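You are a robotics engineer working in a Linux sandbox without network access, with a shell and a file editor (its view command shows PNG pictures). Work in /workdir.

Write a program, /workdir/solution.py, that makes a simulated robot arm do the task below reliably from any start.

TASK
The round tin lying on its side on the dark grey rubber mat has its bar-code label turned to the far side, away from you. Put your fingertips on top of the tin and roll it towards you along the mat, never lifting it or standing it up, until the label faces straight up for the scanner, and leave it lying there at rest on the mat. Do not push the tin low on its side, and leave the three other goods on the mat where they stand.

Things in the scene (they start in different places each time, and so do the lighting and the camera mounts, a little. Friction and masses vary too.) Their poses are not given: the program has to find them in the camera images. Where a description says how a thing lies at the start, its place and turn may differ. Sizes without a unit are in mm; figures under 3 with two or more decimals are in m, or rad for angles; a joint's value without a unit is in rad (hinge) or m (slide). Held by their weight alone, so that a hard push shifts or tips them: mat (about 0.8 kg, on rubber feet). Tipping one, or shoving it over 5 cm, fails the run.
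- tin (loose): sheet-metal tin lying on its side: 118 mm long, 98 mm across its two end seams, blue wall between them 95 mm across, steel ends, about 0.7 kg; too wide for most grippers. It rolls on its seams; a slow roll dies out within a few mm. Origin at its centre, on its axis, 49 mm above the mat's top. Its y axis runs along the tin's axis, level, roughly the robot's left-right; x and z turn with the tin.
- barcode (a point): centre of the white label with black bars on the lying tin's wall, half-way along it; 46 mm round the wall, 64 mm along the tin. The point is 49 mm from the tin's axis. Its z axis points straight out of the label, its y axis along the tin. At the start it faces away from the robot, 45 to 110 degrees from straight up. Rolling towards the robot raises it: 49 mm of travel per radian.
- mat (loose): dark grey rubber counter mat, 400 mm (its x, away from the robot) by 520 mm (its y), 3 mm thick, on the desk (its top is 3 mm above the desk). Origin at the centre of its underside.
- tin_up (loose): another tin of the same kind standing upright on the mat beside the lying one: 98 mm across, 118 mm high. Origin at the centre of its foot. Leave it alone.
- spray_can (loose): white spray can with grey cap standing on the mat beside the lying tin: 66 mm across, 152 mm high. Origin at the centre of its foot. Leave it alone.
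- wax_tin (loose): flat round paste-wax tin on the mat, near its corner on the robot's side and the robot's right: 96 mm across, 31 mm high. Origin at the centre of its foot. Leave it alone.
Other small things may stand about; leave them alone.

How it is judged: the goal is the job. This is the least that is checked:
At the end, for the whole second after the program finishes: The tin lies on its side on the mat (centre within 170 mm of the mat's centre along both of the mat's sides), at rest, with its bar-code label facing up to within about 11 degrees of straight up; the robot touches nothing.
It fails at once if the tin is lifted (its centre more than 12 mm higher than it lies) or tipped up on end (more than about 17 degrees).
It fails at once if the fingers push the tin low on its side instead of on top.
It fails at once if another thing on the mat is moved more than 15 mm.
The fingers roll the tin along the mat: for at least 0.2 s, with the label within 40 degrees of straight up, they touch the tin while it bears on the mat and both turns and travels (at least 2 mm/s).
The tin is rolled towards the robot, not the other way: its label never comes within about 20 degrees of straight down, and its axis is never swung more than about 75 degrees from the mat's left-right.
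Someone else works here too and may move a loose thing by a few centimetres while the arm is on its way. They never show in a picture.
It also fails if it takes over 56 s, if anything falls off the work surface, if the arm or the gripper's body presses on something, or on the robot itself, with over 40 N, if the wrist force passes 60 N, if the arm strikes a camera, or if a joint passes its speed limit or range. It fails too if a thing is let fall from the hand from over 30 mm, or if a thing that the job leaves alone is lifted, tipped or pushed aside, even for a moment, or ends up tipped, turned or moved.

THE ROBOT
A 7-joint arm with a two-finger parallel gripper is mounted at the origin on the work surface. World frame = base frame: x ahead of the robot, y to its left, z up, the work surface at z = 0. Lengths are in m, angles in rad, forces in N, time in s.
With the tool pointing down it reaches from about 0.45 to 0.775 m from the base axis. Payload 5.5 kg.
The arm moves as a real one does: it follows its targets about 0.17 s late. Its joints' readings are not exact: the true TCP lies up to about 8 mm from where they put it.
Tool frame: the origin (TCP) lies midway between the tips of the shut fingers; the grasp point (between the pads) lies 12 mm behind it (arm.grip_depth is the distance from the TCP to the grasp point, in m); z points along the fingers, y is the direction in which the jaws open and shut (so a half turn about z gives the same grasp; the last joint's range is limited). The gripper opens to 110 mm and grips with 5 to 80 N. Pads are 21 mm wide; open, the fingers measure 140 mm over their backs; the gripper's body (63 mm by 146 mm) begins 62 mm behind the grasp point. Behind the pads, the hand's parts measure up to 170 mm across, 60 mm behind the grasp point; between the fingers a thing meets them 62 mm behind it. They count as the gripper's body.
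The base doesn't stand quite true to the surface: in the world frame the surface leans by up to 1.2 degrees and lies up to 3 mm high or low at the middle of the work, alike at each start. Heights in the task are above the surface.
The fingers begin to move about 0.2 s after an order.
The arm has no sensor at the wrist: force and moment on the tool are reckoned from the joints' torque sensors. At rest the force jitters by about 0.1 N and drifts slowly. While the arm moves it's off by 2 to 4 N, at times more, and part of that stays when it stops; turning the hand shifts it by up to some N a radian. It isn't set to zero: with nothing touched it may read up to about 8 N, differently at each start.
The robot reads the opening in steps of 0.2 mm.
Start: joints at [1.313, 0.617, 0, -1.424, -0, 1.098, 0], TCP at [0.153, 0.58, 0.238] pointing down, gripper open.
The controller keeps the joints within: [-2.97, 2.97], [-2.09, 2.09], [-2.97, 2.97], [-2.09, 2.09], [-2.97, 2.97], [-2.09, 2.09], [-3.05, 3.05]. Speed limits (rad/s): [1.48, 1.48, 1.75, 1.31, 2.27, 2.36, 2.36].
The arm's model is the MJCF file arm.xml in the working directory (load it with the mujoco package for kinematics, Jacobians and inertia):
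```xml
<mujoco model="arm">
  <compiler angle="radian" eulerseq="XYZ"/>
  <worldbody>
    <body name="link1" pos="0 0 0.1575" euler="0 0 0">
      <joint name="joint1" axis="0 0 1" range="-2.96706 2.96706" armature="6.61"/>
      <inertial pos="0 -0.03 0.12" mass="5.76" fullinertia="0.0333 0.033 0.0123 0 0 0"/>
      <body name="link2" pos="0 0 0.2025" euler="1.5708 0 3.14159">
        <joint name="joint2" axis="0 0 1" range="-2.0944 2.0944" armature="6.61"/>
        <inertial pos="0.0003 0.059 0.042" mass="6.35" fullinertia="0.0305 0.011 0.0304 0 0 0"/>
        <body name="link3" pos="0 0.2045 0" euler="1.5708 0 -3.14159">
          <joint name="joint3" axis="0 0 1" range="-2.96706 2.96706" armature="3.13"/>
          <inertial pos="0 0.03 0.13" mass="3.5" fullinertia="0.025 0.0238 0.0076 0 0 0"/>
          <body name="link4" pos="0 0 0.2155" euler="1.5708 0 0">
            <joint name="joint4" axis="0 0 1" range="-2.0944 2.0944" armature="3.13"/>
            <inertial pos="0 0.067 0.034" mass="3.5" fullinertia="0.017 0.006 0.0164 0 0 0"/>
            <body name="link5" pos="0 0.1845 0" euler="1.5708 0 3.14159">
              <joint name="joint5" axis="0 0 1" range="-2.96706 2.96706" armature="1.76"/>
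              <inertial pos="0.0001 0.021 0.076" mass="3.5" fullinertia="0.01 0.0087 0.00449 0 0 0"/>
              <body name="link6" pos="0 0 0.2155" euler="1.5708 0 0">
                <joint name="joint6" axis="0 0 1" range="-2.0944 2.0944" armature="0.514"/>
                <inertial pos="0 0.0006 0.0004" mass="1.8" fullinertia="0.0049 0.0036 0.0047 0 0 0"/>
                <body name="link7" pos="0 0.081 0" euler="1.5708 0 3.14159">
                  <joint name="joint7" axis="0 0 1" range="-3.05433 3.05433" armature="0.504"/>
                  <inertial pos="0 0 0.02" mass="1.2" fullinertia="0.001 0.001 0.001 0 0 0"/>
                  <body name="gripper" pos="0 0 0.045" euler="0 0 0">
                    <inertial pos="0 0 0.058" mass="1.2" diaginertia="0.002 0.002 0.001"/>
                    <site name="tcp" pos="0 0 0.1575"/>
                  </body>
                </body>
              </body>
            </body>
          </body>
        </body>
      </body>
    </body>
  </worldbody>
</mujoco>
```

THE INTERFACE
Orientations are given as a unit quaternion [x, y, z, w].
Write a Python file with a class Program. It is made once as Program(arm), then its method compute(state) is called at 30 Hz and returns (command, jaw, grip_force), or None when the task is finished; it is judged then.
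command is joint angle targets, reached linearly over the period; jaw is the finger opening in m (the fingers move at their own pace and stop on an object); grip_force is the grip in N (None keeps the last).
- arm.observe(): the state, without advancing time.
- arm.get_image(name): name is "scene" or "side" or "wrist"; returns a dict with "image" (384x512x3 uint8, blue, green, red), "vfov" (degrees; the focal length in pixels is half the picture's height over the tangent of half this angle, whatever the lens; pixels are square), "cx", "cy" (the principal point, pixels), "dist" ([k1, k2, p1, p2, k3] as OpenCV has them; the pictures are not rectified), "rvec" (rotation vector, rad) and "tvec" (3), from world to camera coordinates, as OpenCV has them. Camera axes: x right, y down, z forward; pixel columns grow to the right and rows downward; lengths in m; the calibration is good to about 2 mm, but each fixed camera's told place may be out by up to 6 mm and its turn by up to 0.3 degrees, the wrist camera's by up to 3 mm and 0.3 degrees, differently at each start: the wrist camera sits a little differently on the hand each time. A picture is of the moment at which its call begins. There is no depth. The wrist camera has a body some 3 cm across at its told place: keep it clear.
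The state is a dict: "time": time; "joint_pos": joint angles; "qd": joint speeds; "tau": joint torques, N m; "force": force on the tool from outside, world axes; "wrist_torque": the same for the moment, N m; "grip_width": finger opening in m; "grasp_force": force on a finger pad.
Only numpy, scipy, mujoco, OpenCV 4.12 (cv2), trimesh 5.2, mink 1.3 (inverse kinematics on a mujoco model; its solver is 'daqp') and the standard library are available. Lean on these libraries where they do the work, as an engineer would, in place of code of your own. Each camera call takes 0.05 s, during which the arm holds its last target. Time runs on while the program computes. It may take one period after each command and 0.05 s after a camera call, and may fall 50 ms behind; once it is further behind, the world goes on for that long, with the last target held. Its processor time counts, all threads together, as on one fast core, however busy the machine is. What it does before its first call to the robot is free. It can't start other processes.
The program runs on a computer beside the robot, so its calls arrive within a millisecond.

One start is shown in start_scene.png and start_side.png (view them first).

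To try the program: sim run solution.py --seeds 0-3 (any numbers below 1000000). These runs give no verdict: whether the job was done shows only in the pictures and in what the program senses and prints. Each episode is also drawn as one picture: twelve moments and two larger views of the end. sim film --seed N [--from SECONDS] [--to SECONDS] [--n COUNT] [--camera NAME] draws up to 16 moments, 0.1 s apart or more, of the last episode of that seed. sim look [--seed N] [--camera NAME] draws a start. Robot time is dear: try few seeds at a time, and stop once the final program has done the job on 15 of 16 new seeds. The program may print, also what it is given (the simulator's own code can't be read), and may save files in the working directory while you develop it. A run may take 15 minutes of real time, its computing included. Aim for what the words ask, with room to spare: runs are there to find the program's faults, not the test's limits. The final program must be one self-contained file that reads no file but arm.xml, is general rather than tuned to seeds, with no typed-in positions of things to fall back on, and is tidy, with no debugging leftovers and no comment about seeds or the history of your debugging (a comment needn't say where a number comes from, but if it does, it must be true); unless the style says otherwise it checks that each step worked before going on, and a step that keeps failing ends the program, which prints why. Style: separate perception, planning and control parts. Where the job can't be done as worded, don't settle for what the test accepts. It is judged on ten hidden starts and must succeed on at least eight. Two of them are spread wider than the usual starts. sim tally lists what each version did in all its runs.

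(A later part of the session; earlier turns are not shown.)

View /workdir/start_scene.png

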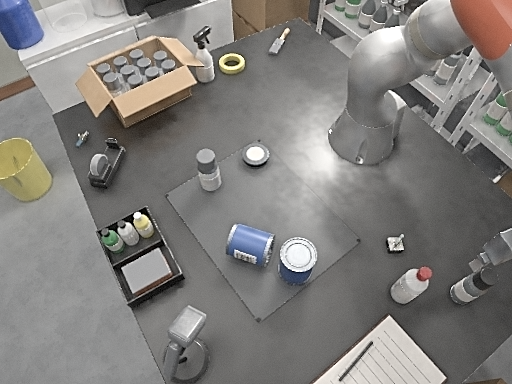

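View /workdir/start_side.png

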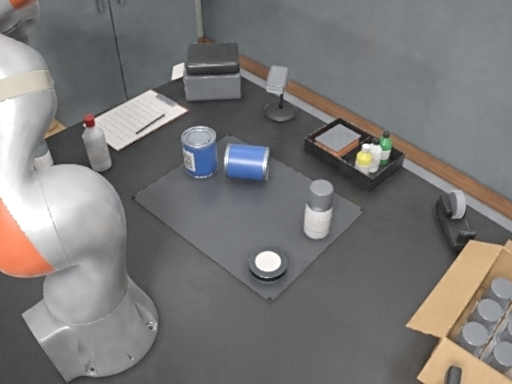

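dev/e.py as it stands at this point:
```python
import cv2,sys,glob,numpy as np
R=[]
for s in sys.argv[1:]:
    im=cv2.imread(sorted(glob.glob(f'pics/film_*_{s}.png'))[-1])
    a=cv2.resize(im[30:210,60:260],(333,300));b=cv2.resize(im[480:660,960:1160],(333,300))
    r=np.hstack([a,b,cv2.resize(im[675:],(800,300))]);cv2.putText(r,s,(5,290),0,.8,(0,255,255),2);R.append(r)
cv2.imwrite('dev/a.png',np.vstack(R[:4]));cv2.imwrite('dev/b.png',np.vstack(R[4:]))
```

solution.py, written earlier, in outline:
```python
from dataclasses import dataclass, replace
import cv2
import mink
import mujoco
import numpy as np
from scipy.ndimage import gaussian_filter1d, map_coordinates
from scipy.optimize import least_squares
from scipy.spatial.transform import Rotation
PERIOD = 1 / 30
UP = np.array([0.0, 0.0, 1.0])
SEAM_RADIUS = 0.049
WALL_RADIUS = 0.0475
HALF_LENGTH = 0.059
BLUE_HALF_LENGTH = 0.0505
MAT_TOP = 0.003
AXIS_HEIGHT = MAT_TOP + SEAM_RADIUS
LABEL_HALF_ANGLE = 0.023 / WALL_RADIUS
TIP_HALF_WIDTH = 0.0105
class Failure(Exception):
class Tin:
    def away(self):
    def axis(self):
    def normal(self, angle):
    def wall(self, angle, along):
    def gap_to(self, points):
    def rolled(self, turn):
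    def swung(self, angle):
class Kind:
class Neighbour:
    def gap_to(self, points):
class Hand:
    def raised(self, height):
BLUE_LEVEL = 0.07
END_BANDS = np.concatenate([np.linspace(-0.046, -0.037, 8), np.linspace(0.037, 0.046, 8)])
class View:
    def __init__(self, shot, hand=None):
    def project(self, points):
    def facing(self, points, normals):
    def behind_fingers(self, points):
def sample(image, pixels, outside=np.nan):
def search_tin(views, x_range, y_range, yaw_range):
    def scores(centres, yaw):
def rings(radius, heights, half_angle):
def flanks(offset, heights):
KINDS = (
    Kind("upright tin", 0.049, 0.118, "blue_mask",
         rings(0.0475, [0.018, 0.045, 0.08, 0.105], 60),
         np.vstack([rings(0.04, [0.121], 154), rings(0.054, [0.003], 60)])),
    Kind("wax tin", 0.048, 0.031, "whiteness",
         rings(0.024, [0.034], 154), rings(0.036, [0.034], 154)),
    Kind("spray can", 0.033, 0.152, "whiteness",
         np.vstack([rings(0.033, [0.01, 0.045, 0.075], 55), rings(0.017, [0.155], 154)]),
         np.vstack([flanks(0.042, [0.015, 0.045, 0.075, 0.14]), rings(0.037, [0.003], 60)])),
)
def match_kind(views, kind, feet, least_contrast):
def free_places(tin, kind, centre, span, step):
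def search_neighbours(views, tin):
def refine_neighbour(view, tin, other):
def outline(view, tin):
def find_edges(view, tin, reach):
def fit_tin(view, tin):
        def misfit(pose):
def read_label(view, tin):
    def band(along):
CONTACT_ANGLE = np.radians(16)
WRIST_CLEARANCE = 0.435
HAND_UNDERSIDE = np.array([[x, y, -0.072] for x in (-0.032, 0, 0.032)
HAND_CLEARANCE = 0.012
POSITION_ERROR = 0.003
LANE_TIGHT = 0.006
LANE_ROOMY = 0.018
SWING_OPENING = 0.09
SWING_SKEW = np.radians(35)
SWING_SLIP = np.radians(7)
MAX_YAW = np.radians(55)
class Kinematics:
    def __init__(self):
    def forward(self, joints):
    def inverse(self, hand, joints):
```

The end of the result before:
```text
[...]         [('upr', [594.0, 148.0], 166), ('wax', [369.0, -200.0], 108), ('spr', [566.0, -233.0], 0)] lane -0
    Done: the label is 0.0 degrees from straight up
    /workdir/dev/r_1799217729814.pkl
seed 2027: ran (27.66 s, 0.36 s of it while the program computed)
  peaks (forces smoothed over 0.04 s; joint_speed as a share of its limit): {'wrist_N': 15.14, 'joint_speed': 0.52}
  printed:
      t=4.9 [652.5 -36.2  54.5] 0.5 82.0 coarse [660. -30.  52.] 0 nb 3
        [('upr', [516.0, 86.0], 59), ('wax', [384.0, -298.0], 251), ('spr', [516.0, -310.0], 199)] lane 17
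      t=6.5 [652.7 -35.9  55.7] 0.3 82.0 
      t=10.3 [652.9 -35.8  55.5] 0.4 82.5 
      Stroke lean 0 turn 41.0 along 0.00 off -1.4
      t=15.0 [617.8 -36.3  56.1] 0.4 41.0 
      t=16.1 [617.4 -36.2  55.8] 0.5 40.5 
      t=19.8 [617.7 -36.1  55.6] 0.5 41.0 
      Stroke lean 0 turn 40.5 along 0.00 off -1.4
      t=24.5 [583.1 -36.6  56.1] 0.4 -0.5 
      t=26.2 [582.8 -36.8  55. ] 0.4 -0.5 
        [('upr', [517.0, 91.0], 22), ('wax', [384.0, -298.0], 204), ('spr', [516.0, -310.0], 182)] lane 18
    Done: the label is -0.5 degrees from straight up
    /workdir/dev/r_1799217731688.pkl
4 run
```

```bash
cd /workdir; cat > dev/t7.py <<'E'
import sys;sys.path.insert(0,'.')
from solution import *
import pickle
K=Kinematics();g=pickle.load(open('dev/r_1799217729814.pkl','rb'));T=[]
for m in(g['meas'][0],g['meas'][-1]):
    n,st,sh=g['shots'][m[0]];v=View(sh,K.forward(st['joint_pos']));tin=Tin(*m[2])
    X,Y=np.meshgrid(np.arange(.64,.49,-.00025),np.arange(-.15,-.3,-.00025),indexing='ij')
    z=tin.centre[2]-.049
    px=v.project(np.stack([X,Y,0*X+z],-1)).astype(np.float32)
    im=cv2.cvtColor(cv2.remap((v.whiteness*255).astype(np.uint8),px[...,0],px[...,1],cv2.INTER_CUBIC),cv2.COLOR_GRAY2BGR)
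    P=lambda p:(int((-.15-p[1])/.00025),int((.64-p[0])/.00025))
    for f,c in(((.566,-.241),(0,0,255)),((.566,-.233),(0,255,0))): cv2.circle(im,P(f),int(.033/.00025),c)
    cv2.line(im,P(tin.centre-.059*tin.axis+.1*tin.away),P(tin.centre-.059*tin.axis-.2*tin.away),(255,0,0))
    T.append(im)
a,b=g['shots'][1][2]['image'],g['shots'][-1][2]['image']
cr=lambda i:cv2.resize(i[170:270,300:400],(600,600),interpolation=cv2.INTER_CUBIC)
cv2.imwrite('dev/a.png',np.vstack([np.hstack([t[:600,:600] for t in T]),np.hstack([cr(a),cr(b)])]))
E
python dev/t7.py
```

View /workdir/dev/a.png

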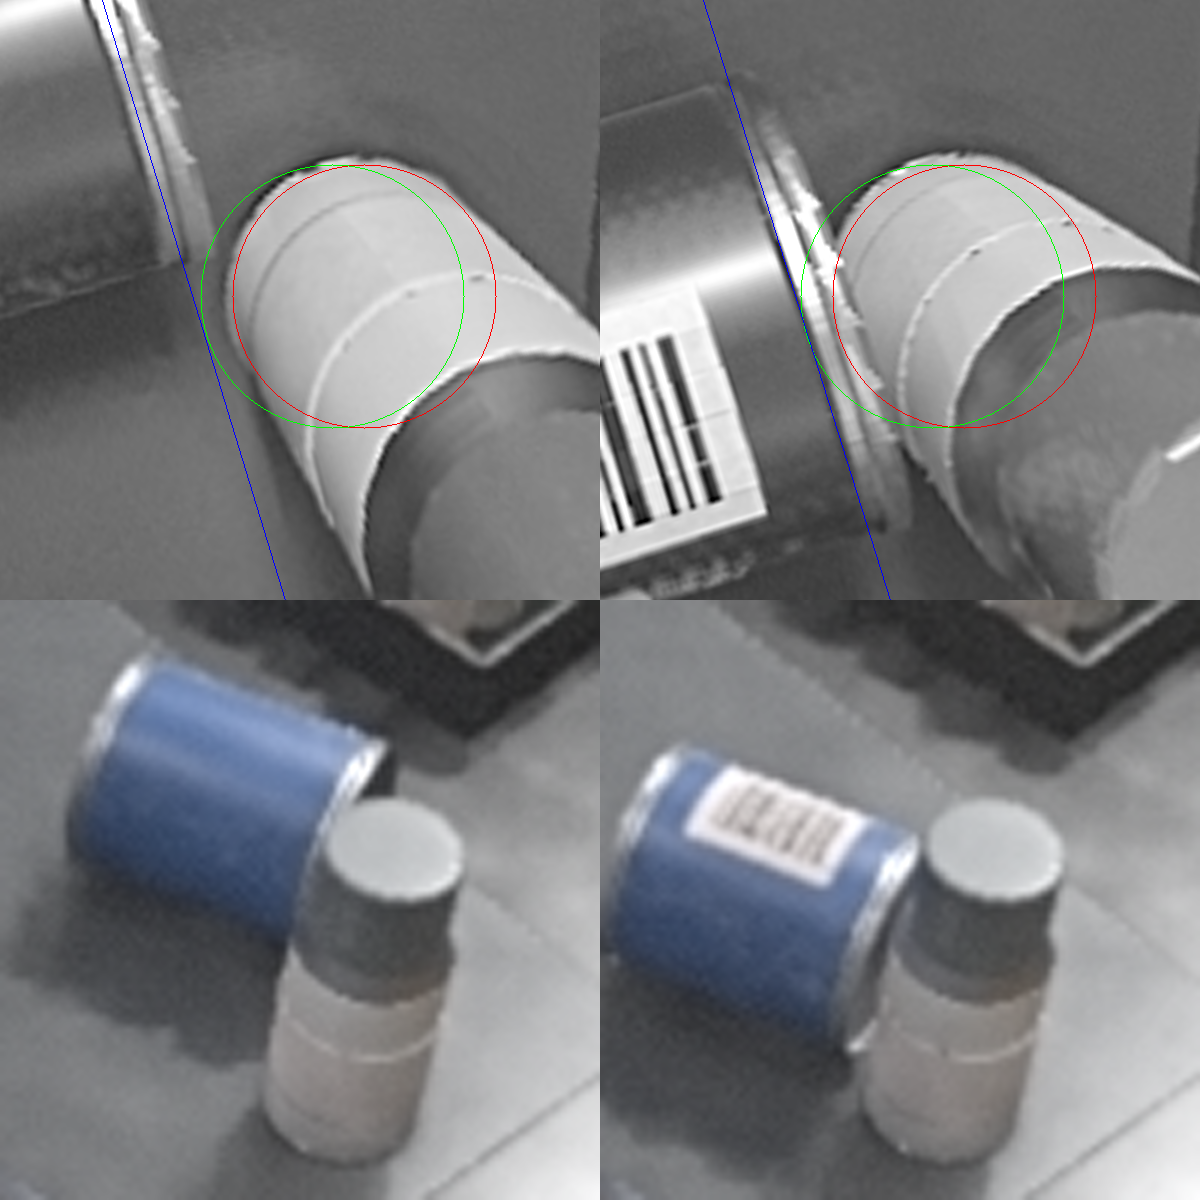

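```bash
cd /workdir; sed -n '/^# -* planning/,$p' solution.py | sed -n '1,16p;105,330p'; md5sum solution.py; sim run solution.py --seeds 5000-5007 | sed 's/peaks (.*): //' | grep -v -e drawn -e printed; python dev/e.py $(seq 5000 5007)
```

View /workdir/dev/a.png

View /workdir/dev/b.png

```text
# ------------------------------------------------------------------ planning

CONTACT_ANGLE = np.radians(16)
WRIST_CLEARANCE = 0.435
HAND_UNDERSIDE = np.array([[x, y, -0.072] for x in (-0.032, 0, 0.032)
                           for y in np.linspace(-0.085, 0.085, 9)])
HAND_CLEARANCE = 0.012
POSITION_ERROR = 0.003
LANE_TIGHT = 0.006
LANE_ROOMY = 0.018
SWING_OPENING = 0.09
SWING_SKEW = np.radians(35)
SWING_SLIP = np.radians(7)
MAX_YAW = np.radians(55)




def plan_stroke(kinematics, tin, label, neighbours):
    """The next of the fewest equal strokes that bring the label up, touching only near the top."""
    def leaning(lean):
        flat = TIP_HALF_WIDTH / WALL_RADIUS
        near = -CONTACT_ANGLE - flat
        far = CONTACT_ANGLE + (flat if lean < CONTACT_ANGLE else -flat)
        turn = label / np.ceil(abs(label) / (far - near))
        return Stroke(tin, lean, (near + far + turn) / 2, turn)

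    central = leaning(least_lean(kinematics, lambda lean: map(leaning(lean).hand, (0.0, 1.0))))
    stroke = max((replace(central, along=along) for along in (0.0, 0.02, -0.02)),
                 key=lambda stroke: stroke.hand_gap(neighbours))
    if stroke.hand_gap(neighbours) < 0:
        raise Failure("there is no room for the hand between the other goods")
    return stroke


def least_gap(poses, neighbours):
    """Least distance from the tin, in any of the poses, to the other goods, up to LANE_ROOMY."""
    return min([LANE_ROOMY] + [tin.gap_to(other.foot) - other.kind.radius
                               for tin in poses for other in neighbours])


def lane_gap(tin, label, neighbours):
    return least_gap([tin.rolled(turn) for turn in np.linspace(0, label, 12)], neighbours)


@dataclass(frozen=True)
class Swing:
    """Spread fingertips, set askew across the top of the tin, turning it on the spot by `angle`.

    Each tip rests just behind the top of the end it drives, so the press helps the turn.
    """
    tin: Tin
    angle: float

    @property
    def turn(self):
        """How far the hand turns: the tips slip a little before the tin follows."""
        return self.angle + np.sign(self.angle) * SWING_SLIP

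    def hand(self, progress):
        off_top = SWING_OPENING / 2 * np.sin(SWING_SKEW) - TIP_HALF_WIDTH * np.cos(SWING_SKEW)
        askew = self.tin.swung(progress * self.turn - np.sign(self.angle) * SWING_SKEW)
        return Hand(self.tin.centre + np.sqrt(WALL_RADIUS ** 2 - off_top ** 2) * UP,
                    hand_rotation(askew, 0.0))


def plan_swing(kinematics, tin, label, neighbours):
    """The smallest swing that opens a tight lane, or None if none is needed or none helps."""
    def room(angle):
        turning = [tin.swung(part) for part in np.linspace(0, angle, 8)]
        return min(least_gap(turning, neighbours), lane_gap(tin.swung(angle), label, neighbours))

    straight = lane_gap(tin, label, neighbours)
    if straight >= LANE_TIGHT:
        return None
    angles = [side * size for size in np.radians(np.arange(8, 57, 4)) for side in (1, -1)]
    swing = Swing(tin, max((angle for angle in angles if abs(tin.yaw + angle) < MAX_YAW), key=room))
    if room(swing.angle) < max(straight, 0) + POSITION_ERROR or kinematics.too_close(swing.hand(0)):
        return None
    return swing


def ease(duration):
    """Minimum-jerk progress from 0 to 1, one value per control period."""
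    t = np.linspace(0, 1, int(np.ceil(duration / PERIOD)) + 1)[1:]
    return t ** 3 * (10 - 15 * t + 6 * t ** 2)


def plan_move(start, goal):
    """Hand poses, one per control period, along an arc round the base from start to goal."""
    def polar(hand):
        x, y, z = hand.position
        bearing = np.arctan2(y, x)
        turned = Rotation.from_rotvec(-bearing * UP) * Rotation.from_matrix(hand.rotation)
        return np.array([np.hypot(x, y), bearing, z]), turned

    (first, first_turn), (last, last_turn) = polar(start), polar(goal)
    twist = (first_turn.inv() * last_turn).as_rotvec()
    distance = np.linalg.norm(goal.position - start.position)
    duration = max(0.4, 2.3 * abs(last[1] - first[1]), 2.3 * np.linalg.norm(twist),
                   3.6 * np.sqrt(distance))
    for progress in ease(duration):
        radius, bearing, z = first + progress * (last - first)
        swing = Rotation.from_rotvec(bearing * UP)
        rotation = swing * first_turn * Rotation.from_rotvec(progress * twist)
        yield Hand(swing.apply([radius, 0, z]), rotation.as_matrix())


# ------------------------------------------------------------------- control

GRIP_FORCE = 40.0
SETTLE_TIME = 0.35
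SURVEY_HEIGHTS = (0.13, 0.17, 0.21)
HOVER = 0.012
OVERTRAVEL = 0.010
TOUCH_SPEED = 0.005
TOUCH_FORCE = 4.0
ROLL_FORCE = 12.0
SWING_FORCE = 14.0
PRESS_GAIN = 0.0002  # m/s per N
FORCE_LIMIT = 42.0
TURN_RATE = 0.25  # rad/s
ALIGN_TOLERANCE = 0.004
LABEL_AIM = np.radians(3)
LABEL_TOLERANCE = np.radians(5)
HIDDEN_LABEL = np.radians(110)
MAX_SETBACKS = 4
LAST_STROKE_TIME = 41.0


class Program:
    """Each step is a generator that yields once per control period."""

    def __init__(self, arm):
        self.arm = arm
        self.kinematics = Kinematics()
        self.state = arm.observe()
        self.joints = np.array(self.state["joint_pos"])
        self.hand = self.kinematics.forward(self.joints)
        self.opening = 0.0
        self.force_bias = np.zeros(3)
        self.tin = None
        self.label = None
        self.neighbours = []
        self.script = self.run()

    def compute(self, state):
        self.state = state
        try:
            next(self.script)
        except StopIteration:
            return None
        return self.joints, self.opening, GRIP_FORCE

    def run(self):
        try:
            yield from self.turn_label_up()
            print(f"Done: the label is {np.degrees(self.label):.1f} degrees from straight up")
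        except Failure as failure:
            print(f"Stopped: {failure}")
            yield from self.move(self.hand.raised(0.04))
            yield from self.hold(SETTLE_TIME)

    def turn_label_up(self):
        self.find_goods()
        yield from self.move(self.hand.raised(0.05))
        yield from self.survey()
        setbacks = 0
        while not self.label_within(LABEL_TOLERANCE):
            while not self.label_within(LABEL_AIM):
                if self.state["time"] > LAST_STROKE_TIME:
                    raise Failure("there is no time for another stroke")
                problem = yield from self.advance()
                if problem:
                    print(f"Setback: {problem}")
                    setbacks += 1
                    if setbacks == MAX_SETBACKS:
                        raise Failure(f"{setbacks} tries went wrong; in the last, {problem}")
                    yield from self.survey()
            yield from self.survey()

    def label_within(self, tolerance):
        return self.label is not None and abs(self.label) <= tolerance

    # Looking

    def find_goods(self):
        for _ in range(3):
            views = [View(self.arm.get_image(name)) for name in ("scene", "side")]
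            self.tin = search_tin(views, (0.3, 0.85), (-0.5, 0.5), (-1.2, 1.2))
            if self.tin:
                self.neighbours = search_neighbours(views, self.tin)
                return
        raise Failure("the fixed cameras show no lying tin")

    def survey(self):
        """Find the tin afresh from above, in case it has been moved."""
        (x, y, _), yaw = self.tin.centre, self.tin.yaw
        for height in SURVEY_HEIGHTS:
            yield from self.move(plan_survey(self.kinematics, self.tin, height))
            yield from self.hold(SETTLE_TIME)
            view = self.wrist_view()
            guess = search_tin([view], (x - 0.1, x + 0.1), (y - 0.1, y + 0.1),
                               (yaw - 0.4, yaw + 0.45))
            if guess and self.measure(view, guess):
                self.neighbours = [refine_neighbour(view, self.tin, other)
                                   for other in self.neighbours]
                return
        raise Failure("the wrist camera cannot find the tin")

    def wrist_view(self):
        hand = self.kinematics.forward(self.arm.observe()["joint_pos"])
        return View(self.arm.get_image("wrist"), hand)

    def measure(self, view, guess):
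        """Update the tin's pose and the label's angle; False if the tin isn't near the guess."""
        tin = fit_tin(view, guess)
        if tin:
            self.tin, self.label = tin, read_label(view, tin)
        return tin is not None

    def tin_still_at(self, tin):
        return (self.measure(self.wrist_view(), tin)
                and abs((self.tin.centre - tin.centre) @ tin.away) < ALIGN_TOLERANCE)

    # Touching. These steps return what went wrong, if anything.

    def turn_to_go(self):
        return HIDDEN_LABEL if self.label is None else self.label

    def advance(self):
        """Take a close look, then roll one stroke, or swing the tin if its way is not free."""
        stroke = plan_stroke(self.kinematics, self.tin, self.turn_to_go(), self.neighbours)
        yield from self.move(stroke.hand(0).raised(HOVER))
        yield from self.hold(SETTLE_TIME)
        if not self.measure(self.wrist_view(), stroke.tin):
            return "the tin was not under the fingers"
        if self.label_within(LABEL_AIM):
            return None
        scene = (self.tin, self.turn_to_go(), self.neighbours)
        swing = plan_swing(self.kinematics, *scene)
        if swing:
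cff29947e7b0ca6f9bde2710954a8c2b  solution.py
seed 5000: ran (26.03 s, 0.23 s of it while the program computed)
  {'wrist_N': 15.85, 'joint_speed': 0.54}
    Done: the label is -0.5 degrees from straight up
seed 5001: ran (18.42 s, 0.4 s of it while the program computed)
  {'wrist_N': 19.03, 'joint_speed': 0.53}
    Done: the label is 0.5 degrees from straight up
seed 5002: ran (27.27 s, 0.21 s of it while the program computed)
  {'wrist_N': 14.93, 'joint_speed': 0.46}
    Done: the label is -1.0 degrees from straight up
seed 5003: ran (28.5 s, 0.27 s of it while the program computed)
  {'wrist_N': 15.72, 'joint_speed': 0.54}
    Done: the label is -0.5 degrees from straight up
seed 5004: ran (18.79 s, 0.28 s of it while the program computed)
  {'wrist_N': 13.72, 'joint_speed': 0.54}
    Done: the label is -0.5 degrees from straight up
seed 5005: ran (18.62 s, 0.31 s of it while the program computed)
  {'wrist_N': 17.14, 'joint_speed': 0.49}
    Done: the label is -0.5 degrees from straight up
seed 5006: ran (27.77 s, 0.31 s of it while the program computed)
  {'wrist_N': 17.97, 'joint_speed': 0.54}
    Done: the label is 0.0 degrees from straight up
seed 5007: ran (27.64 s, 0.31 s of it while the program computed)
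  {'wrist_N': 15.99, 'joint_speed': 0.54}
    Done: the label is 0.0 degrees from straight up
8 run
```

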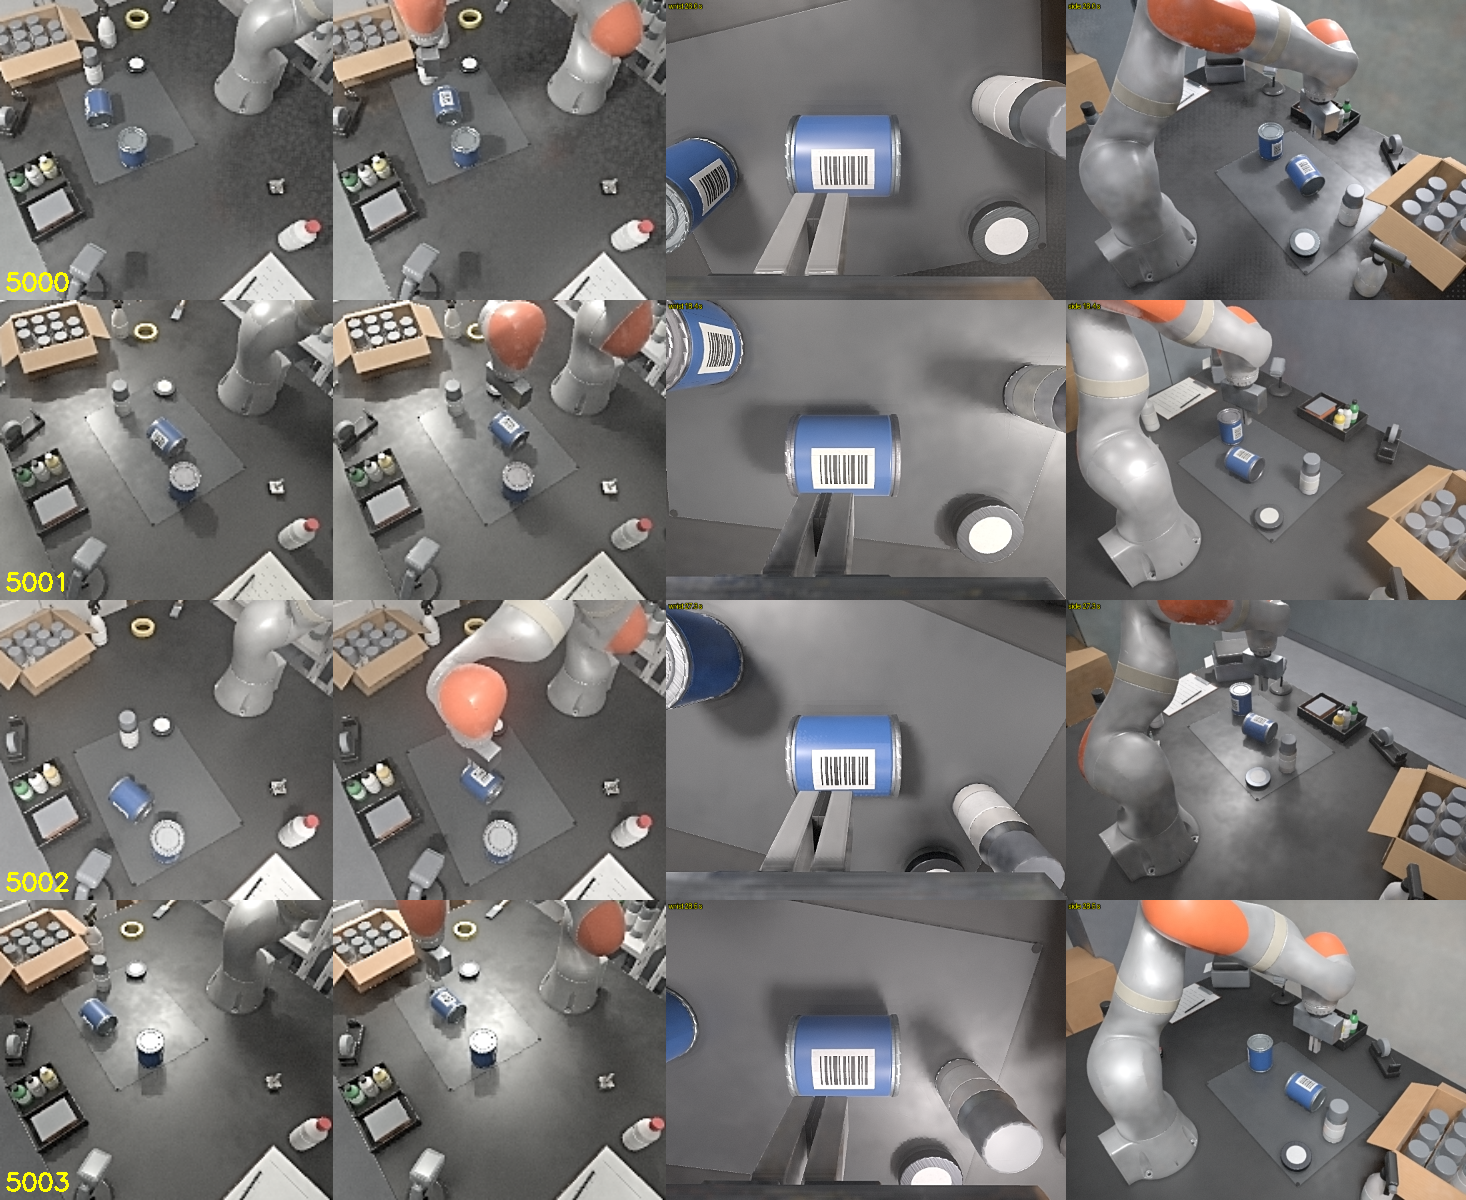

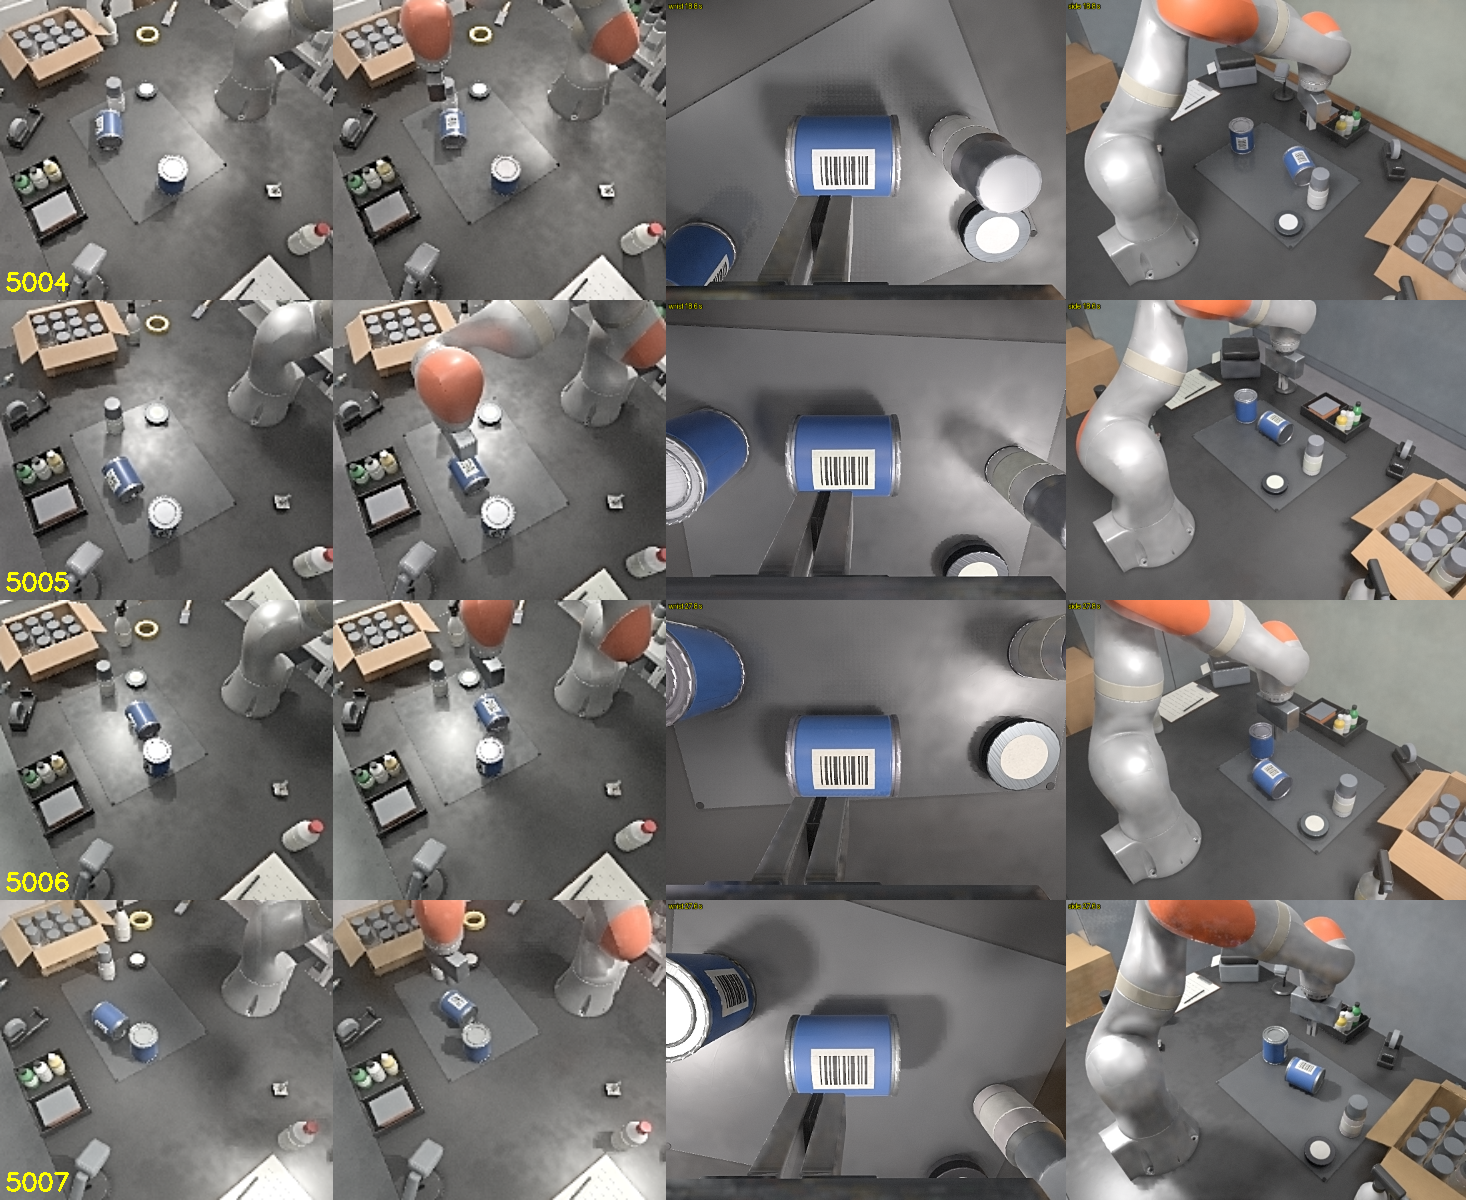

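```bash
cd /workdir; sim run solution.py --seeds 5008-5015 | sed 's/peaks (.*): //' | grep -v -e drawn -e printed; python dev/e.py $(seq 5008 5015); sim tally; md5sum solution.py
```

View /workdir/dev/a.png

View /workdir/dev/b.png

```text
seed 5008: ran (18.5 s, 0.25 s of it while the program computed)
  {'wrist_N': 17.93, 'joint_speed': 0.54}
    Done: the label is -1.0 degrees from straight up
seed 5009: ran (27.87 s, 0.23 s of it while the program computed)
  {'wrist_N': 16.42, 'joint_speed': 0.53}
    Done: the label is -0.5 degrees from straight up
seed 5010: ran (39.69 s, 0.26 s of it while the program computed)
  {'wrist_N': 27.36, 'joint_speed': 0.54}
    The way is not free: swinging the tin by 20 degrees
    Done: the label is -1.0 degrees from straight up
seed 5011: ran (18.89 s, 0.41 s of it while the program computed)
  {'wrist_N': 16.03, 'joint_speed': 0.54}
    Done: the label is -1.0 degrees from straight up
seed 5012: ran (27.58 s, 0.22 s of it while the program computed)
  {'wrist_N': 16.8, 'joint_speed': 0.48}
    Done: the label is -0.5 degrees from straight up
seed 5013: ran (28.64 s, 0.28 s of it while the program computed)
  {'wrist_N': 16.33, 'joint_speed': 0.52}
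    Done: the label is -0.5 degrees from straight up
seed 5014: ran (28.93 s, 0.43 s of it while the program computed)
  {'wrist_N': 16.8, 'joint_speed': 0.54}
    Done: the label is 0.0 degrees from straight up
seed 5015: ran (36.28 s, 0.27 s of it while the program computed)
  {'wrist_N': 20.13, 'joint_speed': 0.54}
    Done: the label is 0.0 degrees from straight up
8 run
version 1, dev/grab.py: 2 runs, on seeds 0-1; peak wrist force 0 N, highest fall 0 mm, largest shift of a thing to be left alone 0 mm
version 2, dev/grab.py: 10 runs, on seeds 2-11; peak wrist force 0 N, highest fall 0 mm, largest shift of a thing to be left alone 0 mm
version 3, dev/run.py: 1 runs, on seeds 0; peak wrist force 1 N, highest fall 0 mm, largest shift of a thing to be left alone 0 mm
version 4, dev/run.py: 1 runs, on seeds 0; peak wrist force 17 N, highest fall 0 mm, largest shift of a thing to be left alone 0 mm
version 5, dev/run.py: 3 runs, on seeds 3,6-7; peak wrist force 22 N, highest fall 0 mm, largest shift of a thing to be left alone 0 mm
version 6, dev/run.py: 5 runs, on seeds 3,7-8,11-12; peak wrist force 19 N, highest fall 0 mm, largest shift of a thing to be left alone 0 mm
version 7, dev/run1.py: 1 runs, on seeds 2; peak wrist force 17 N, highest fall 0 mm, largest shift of a thing to be left alone 0 mm
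version 8, dev/run2.py: 1 runs, on seeds 11; peak wrist force 18 N, highest fall 0 mm, largest shift of a thing to be left alone 0 mm
version 9, solution.py: 8 runs, on seeds 1000-1007; peak wrist force 20 N, highest fall 0 mm, largest shift of a thing to be left alone 0 mm
version 10, dev/run.py: 2 runs, on seeds 2031,2065; peak wrist force 30 N, highest fall 0 mm, largest shift of a thing to be left alone 0 mm
version 11, dev/run.py: 4 runs, on seeds 1000,2027,2031,2074; peak wrist force 29 N, highest fall 0 mm, largest shift of a thing to be left alone 0 mm
version 12, solution.py as it stands: 16 runs, on seeds 5000-5015; peak wrist force 27 N, highest fall 0 mm, largest shift of a thing to be left alone 0 mm
cff29947e7b0ca6f9bde2710954a8c2b  solution.py
```

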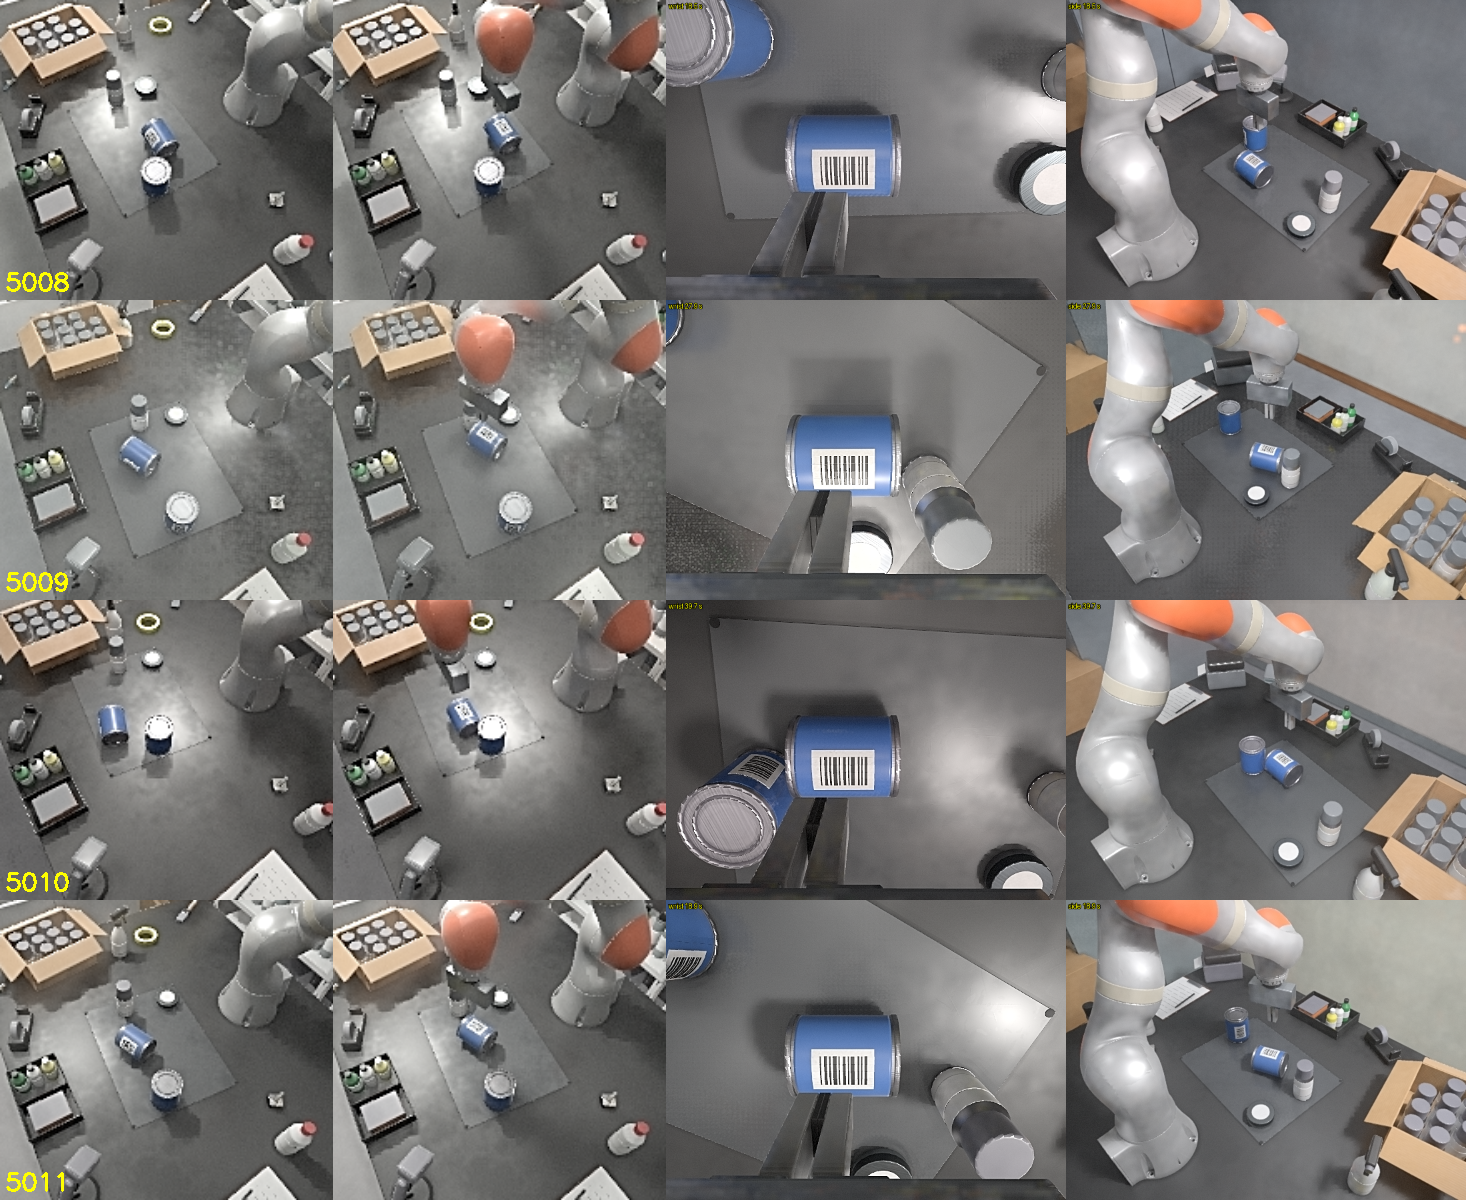

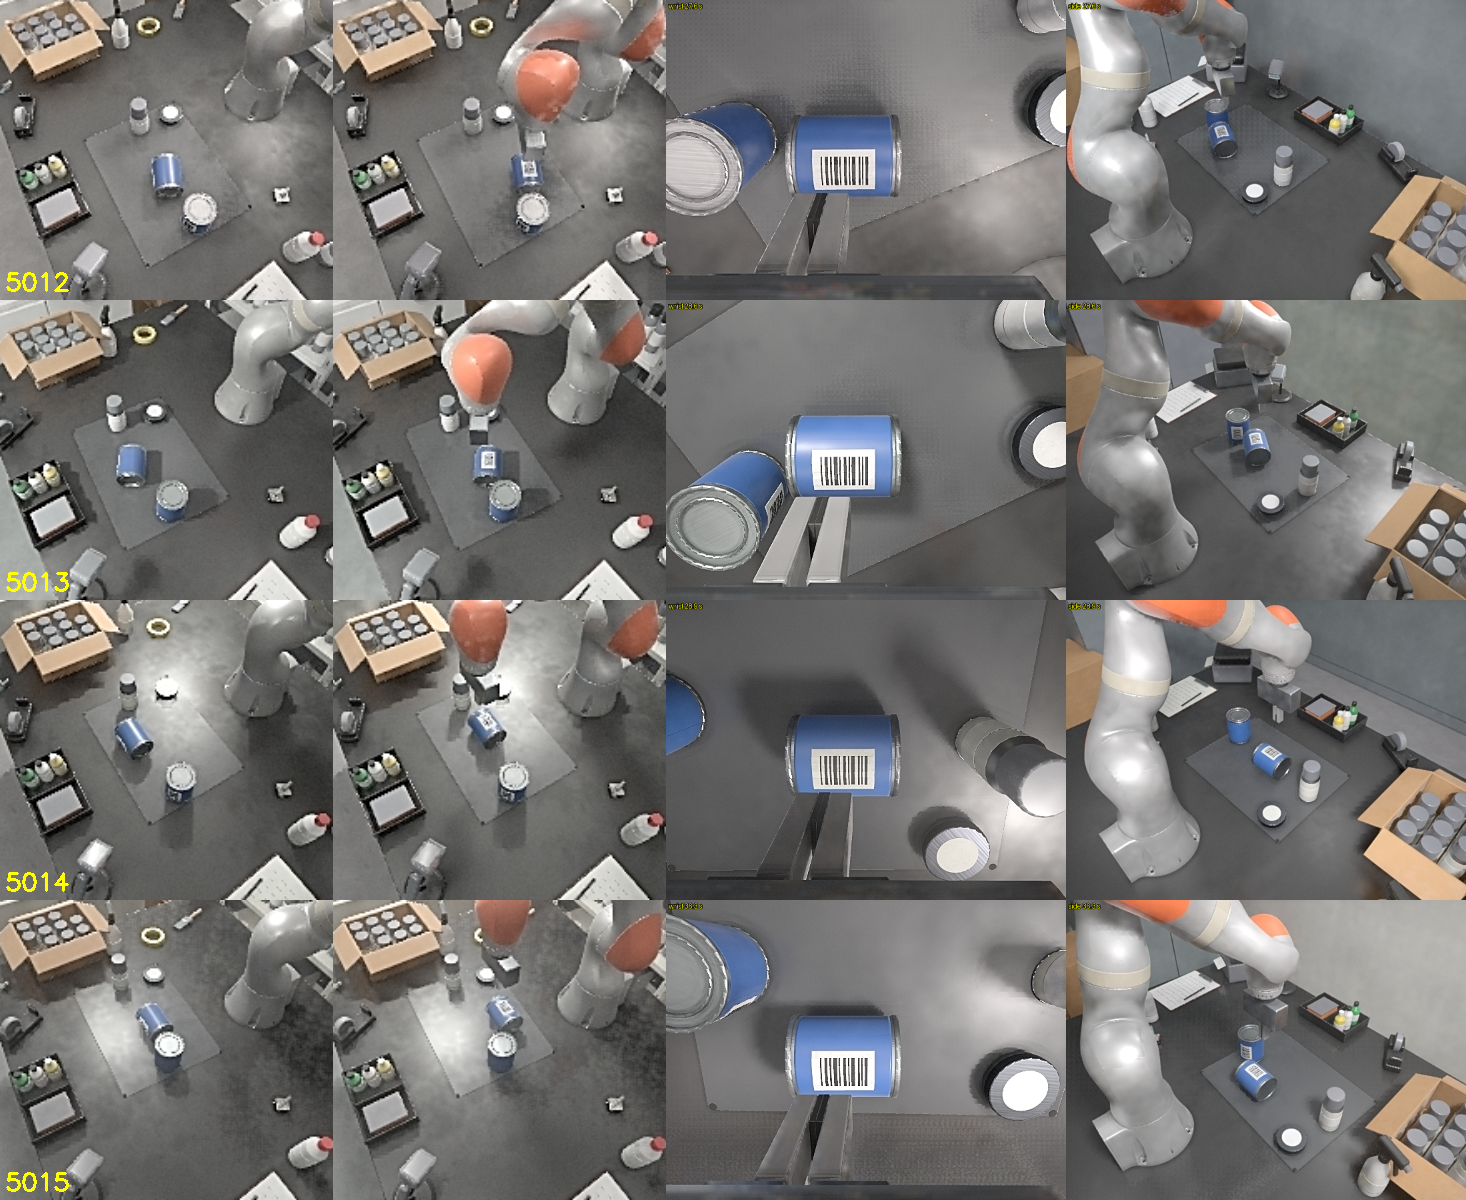

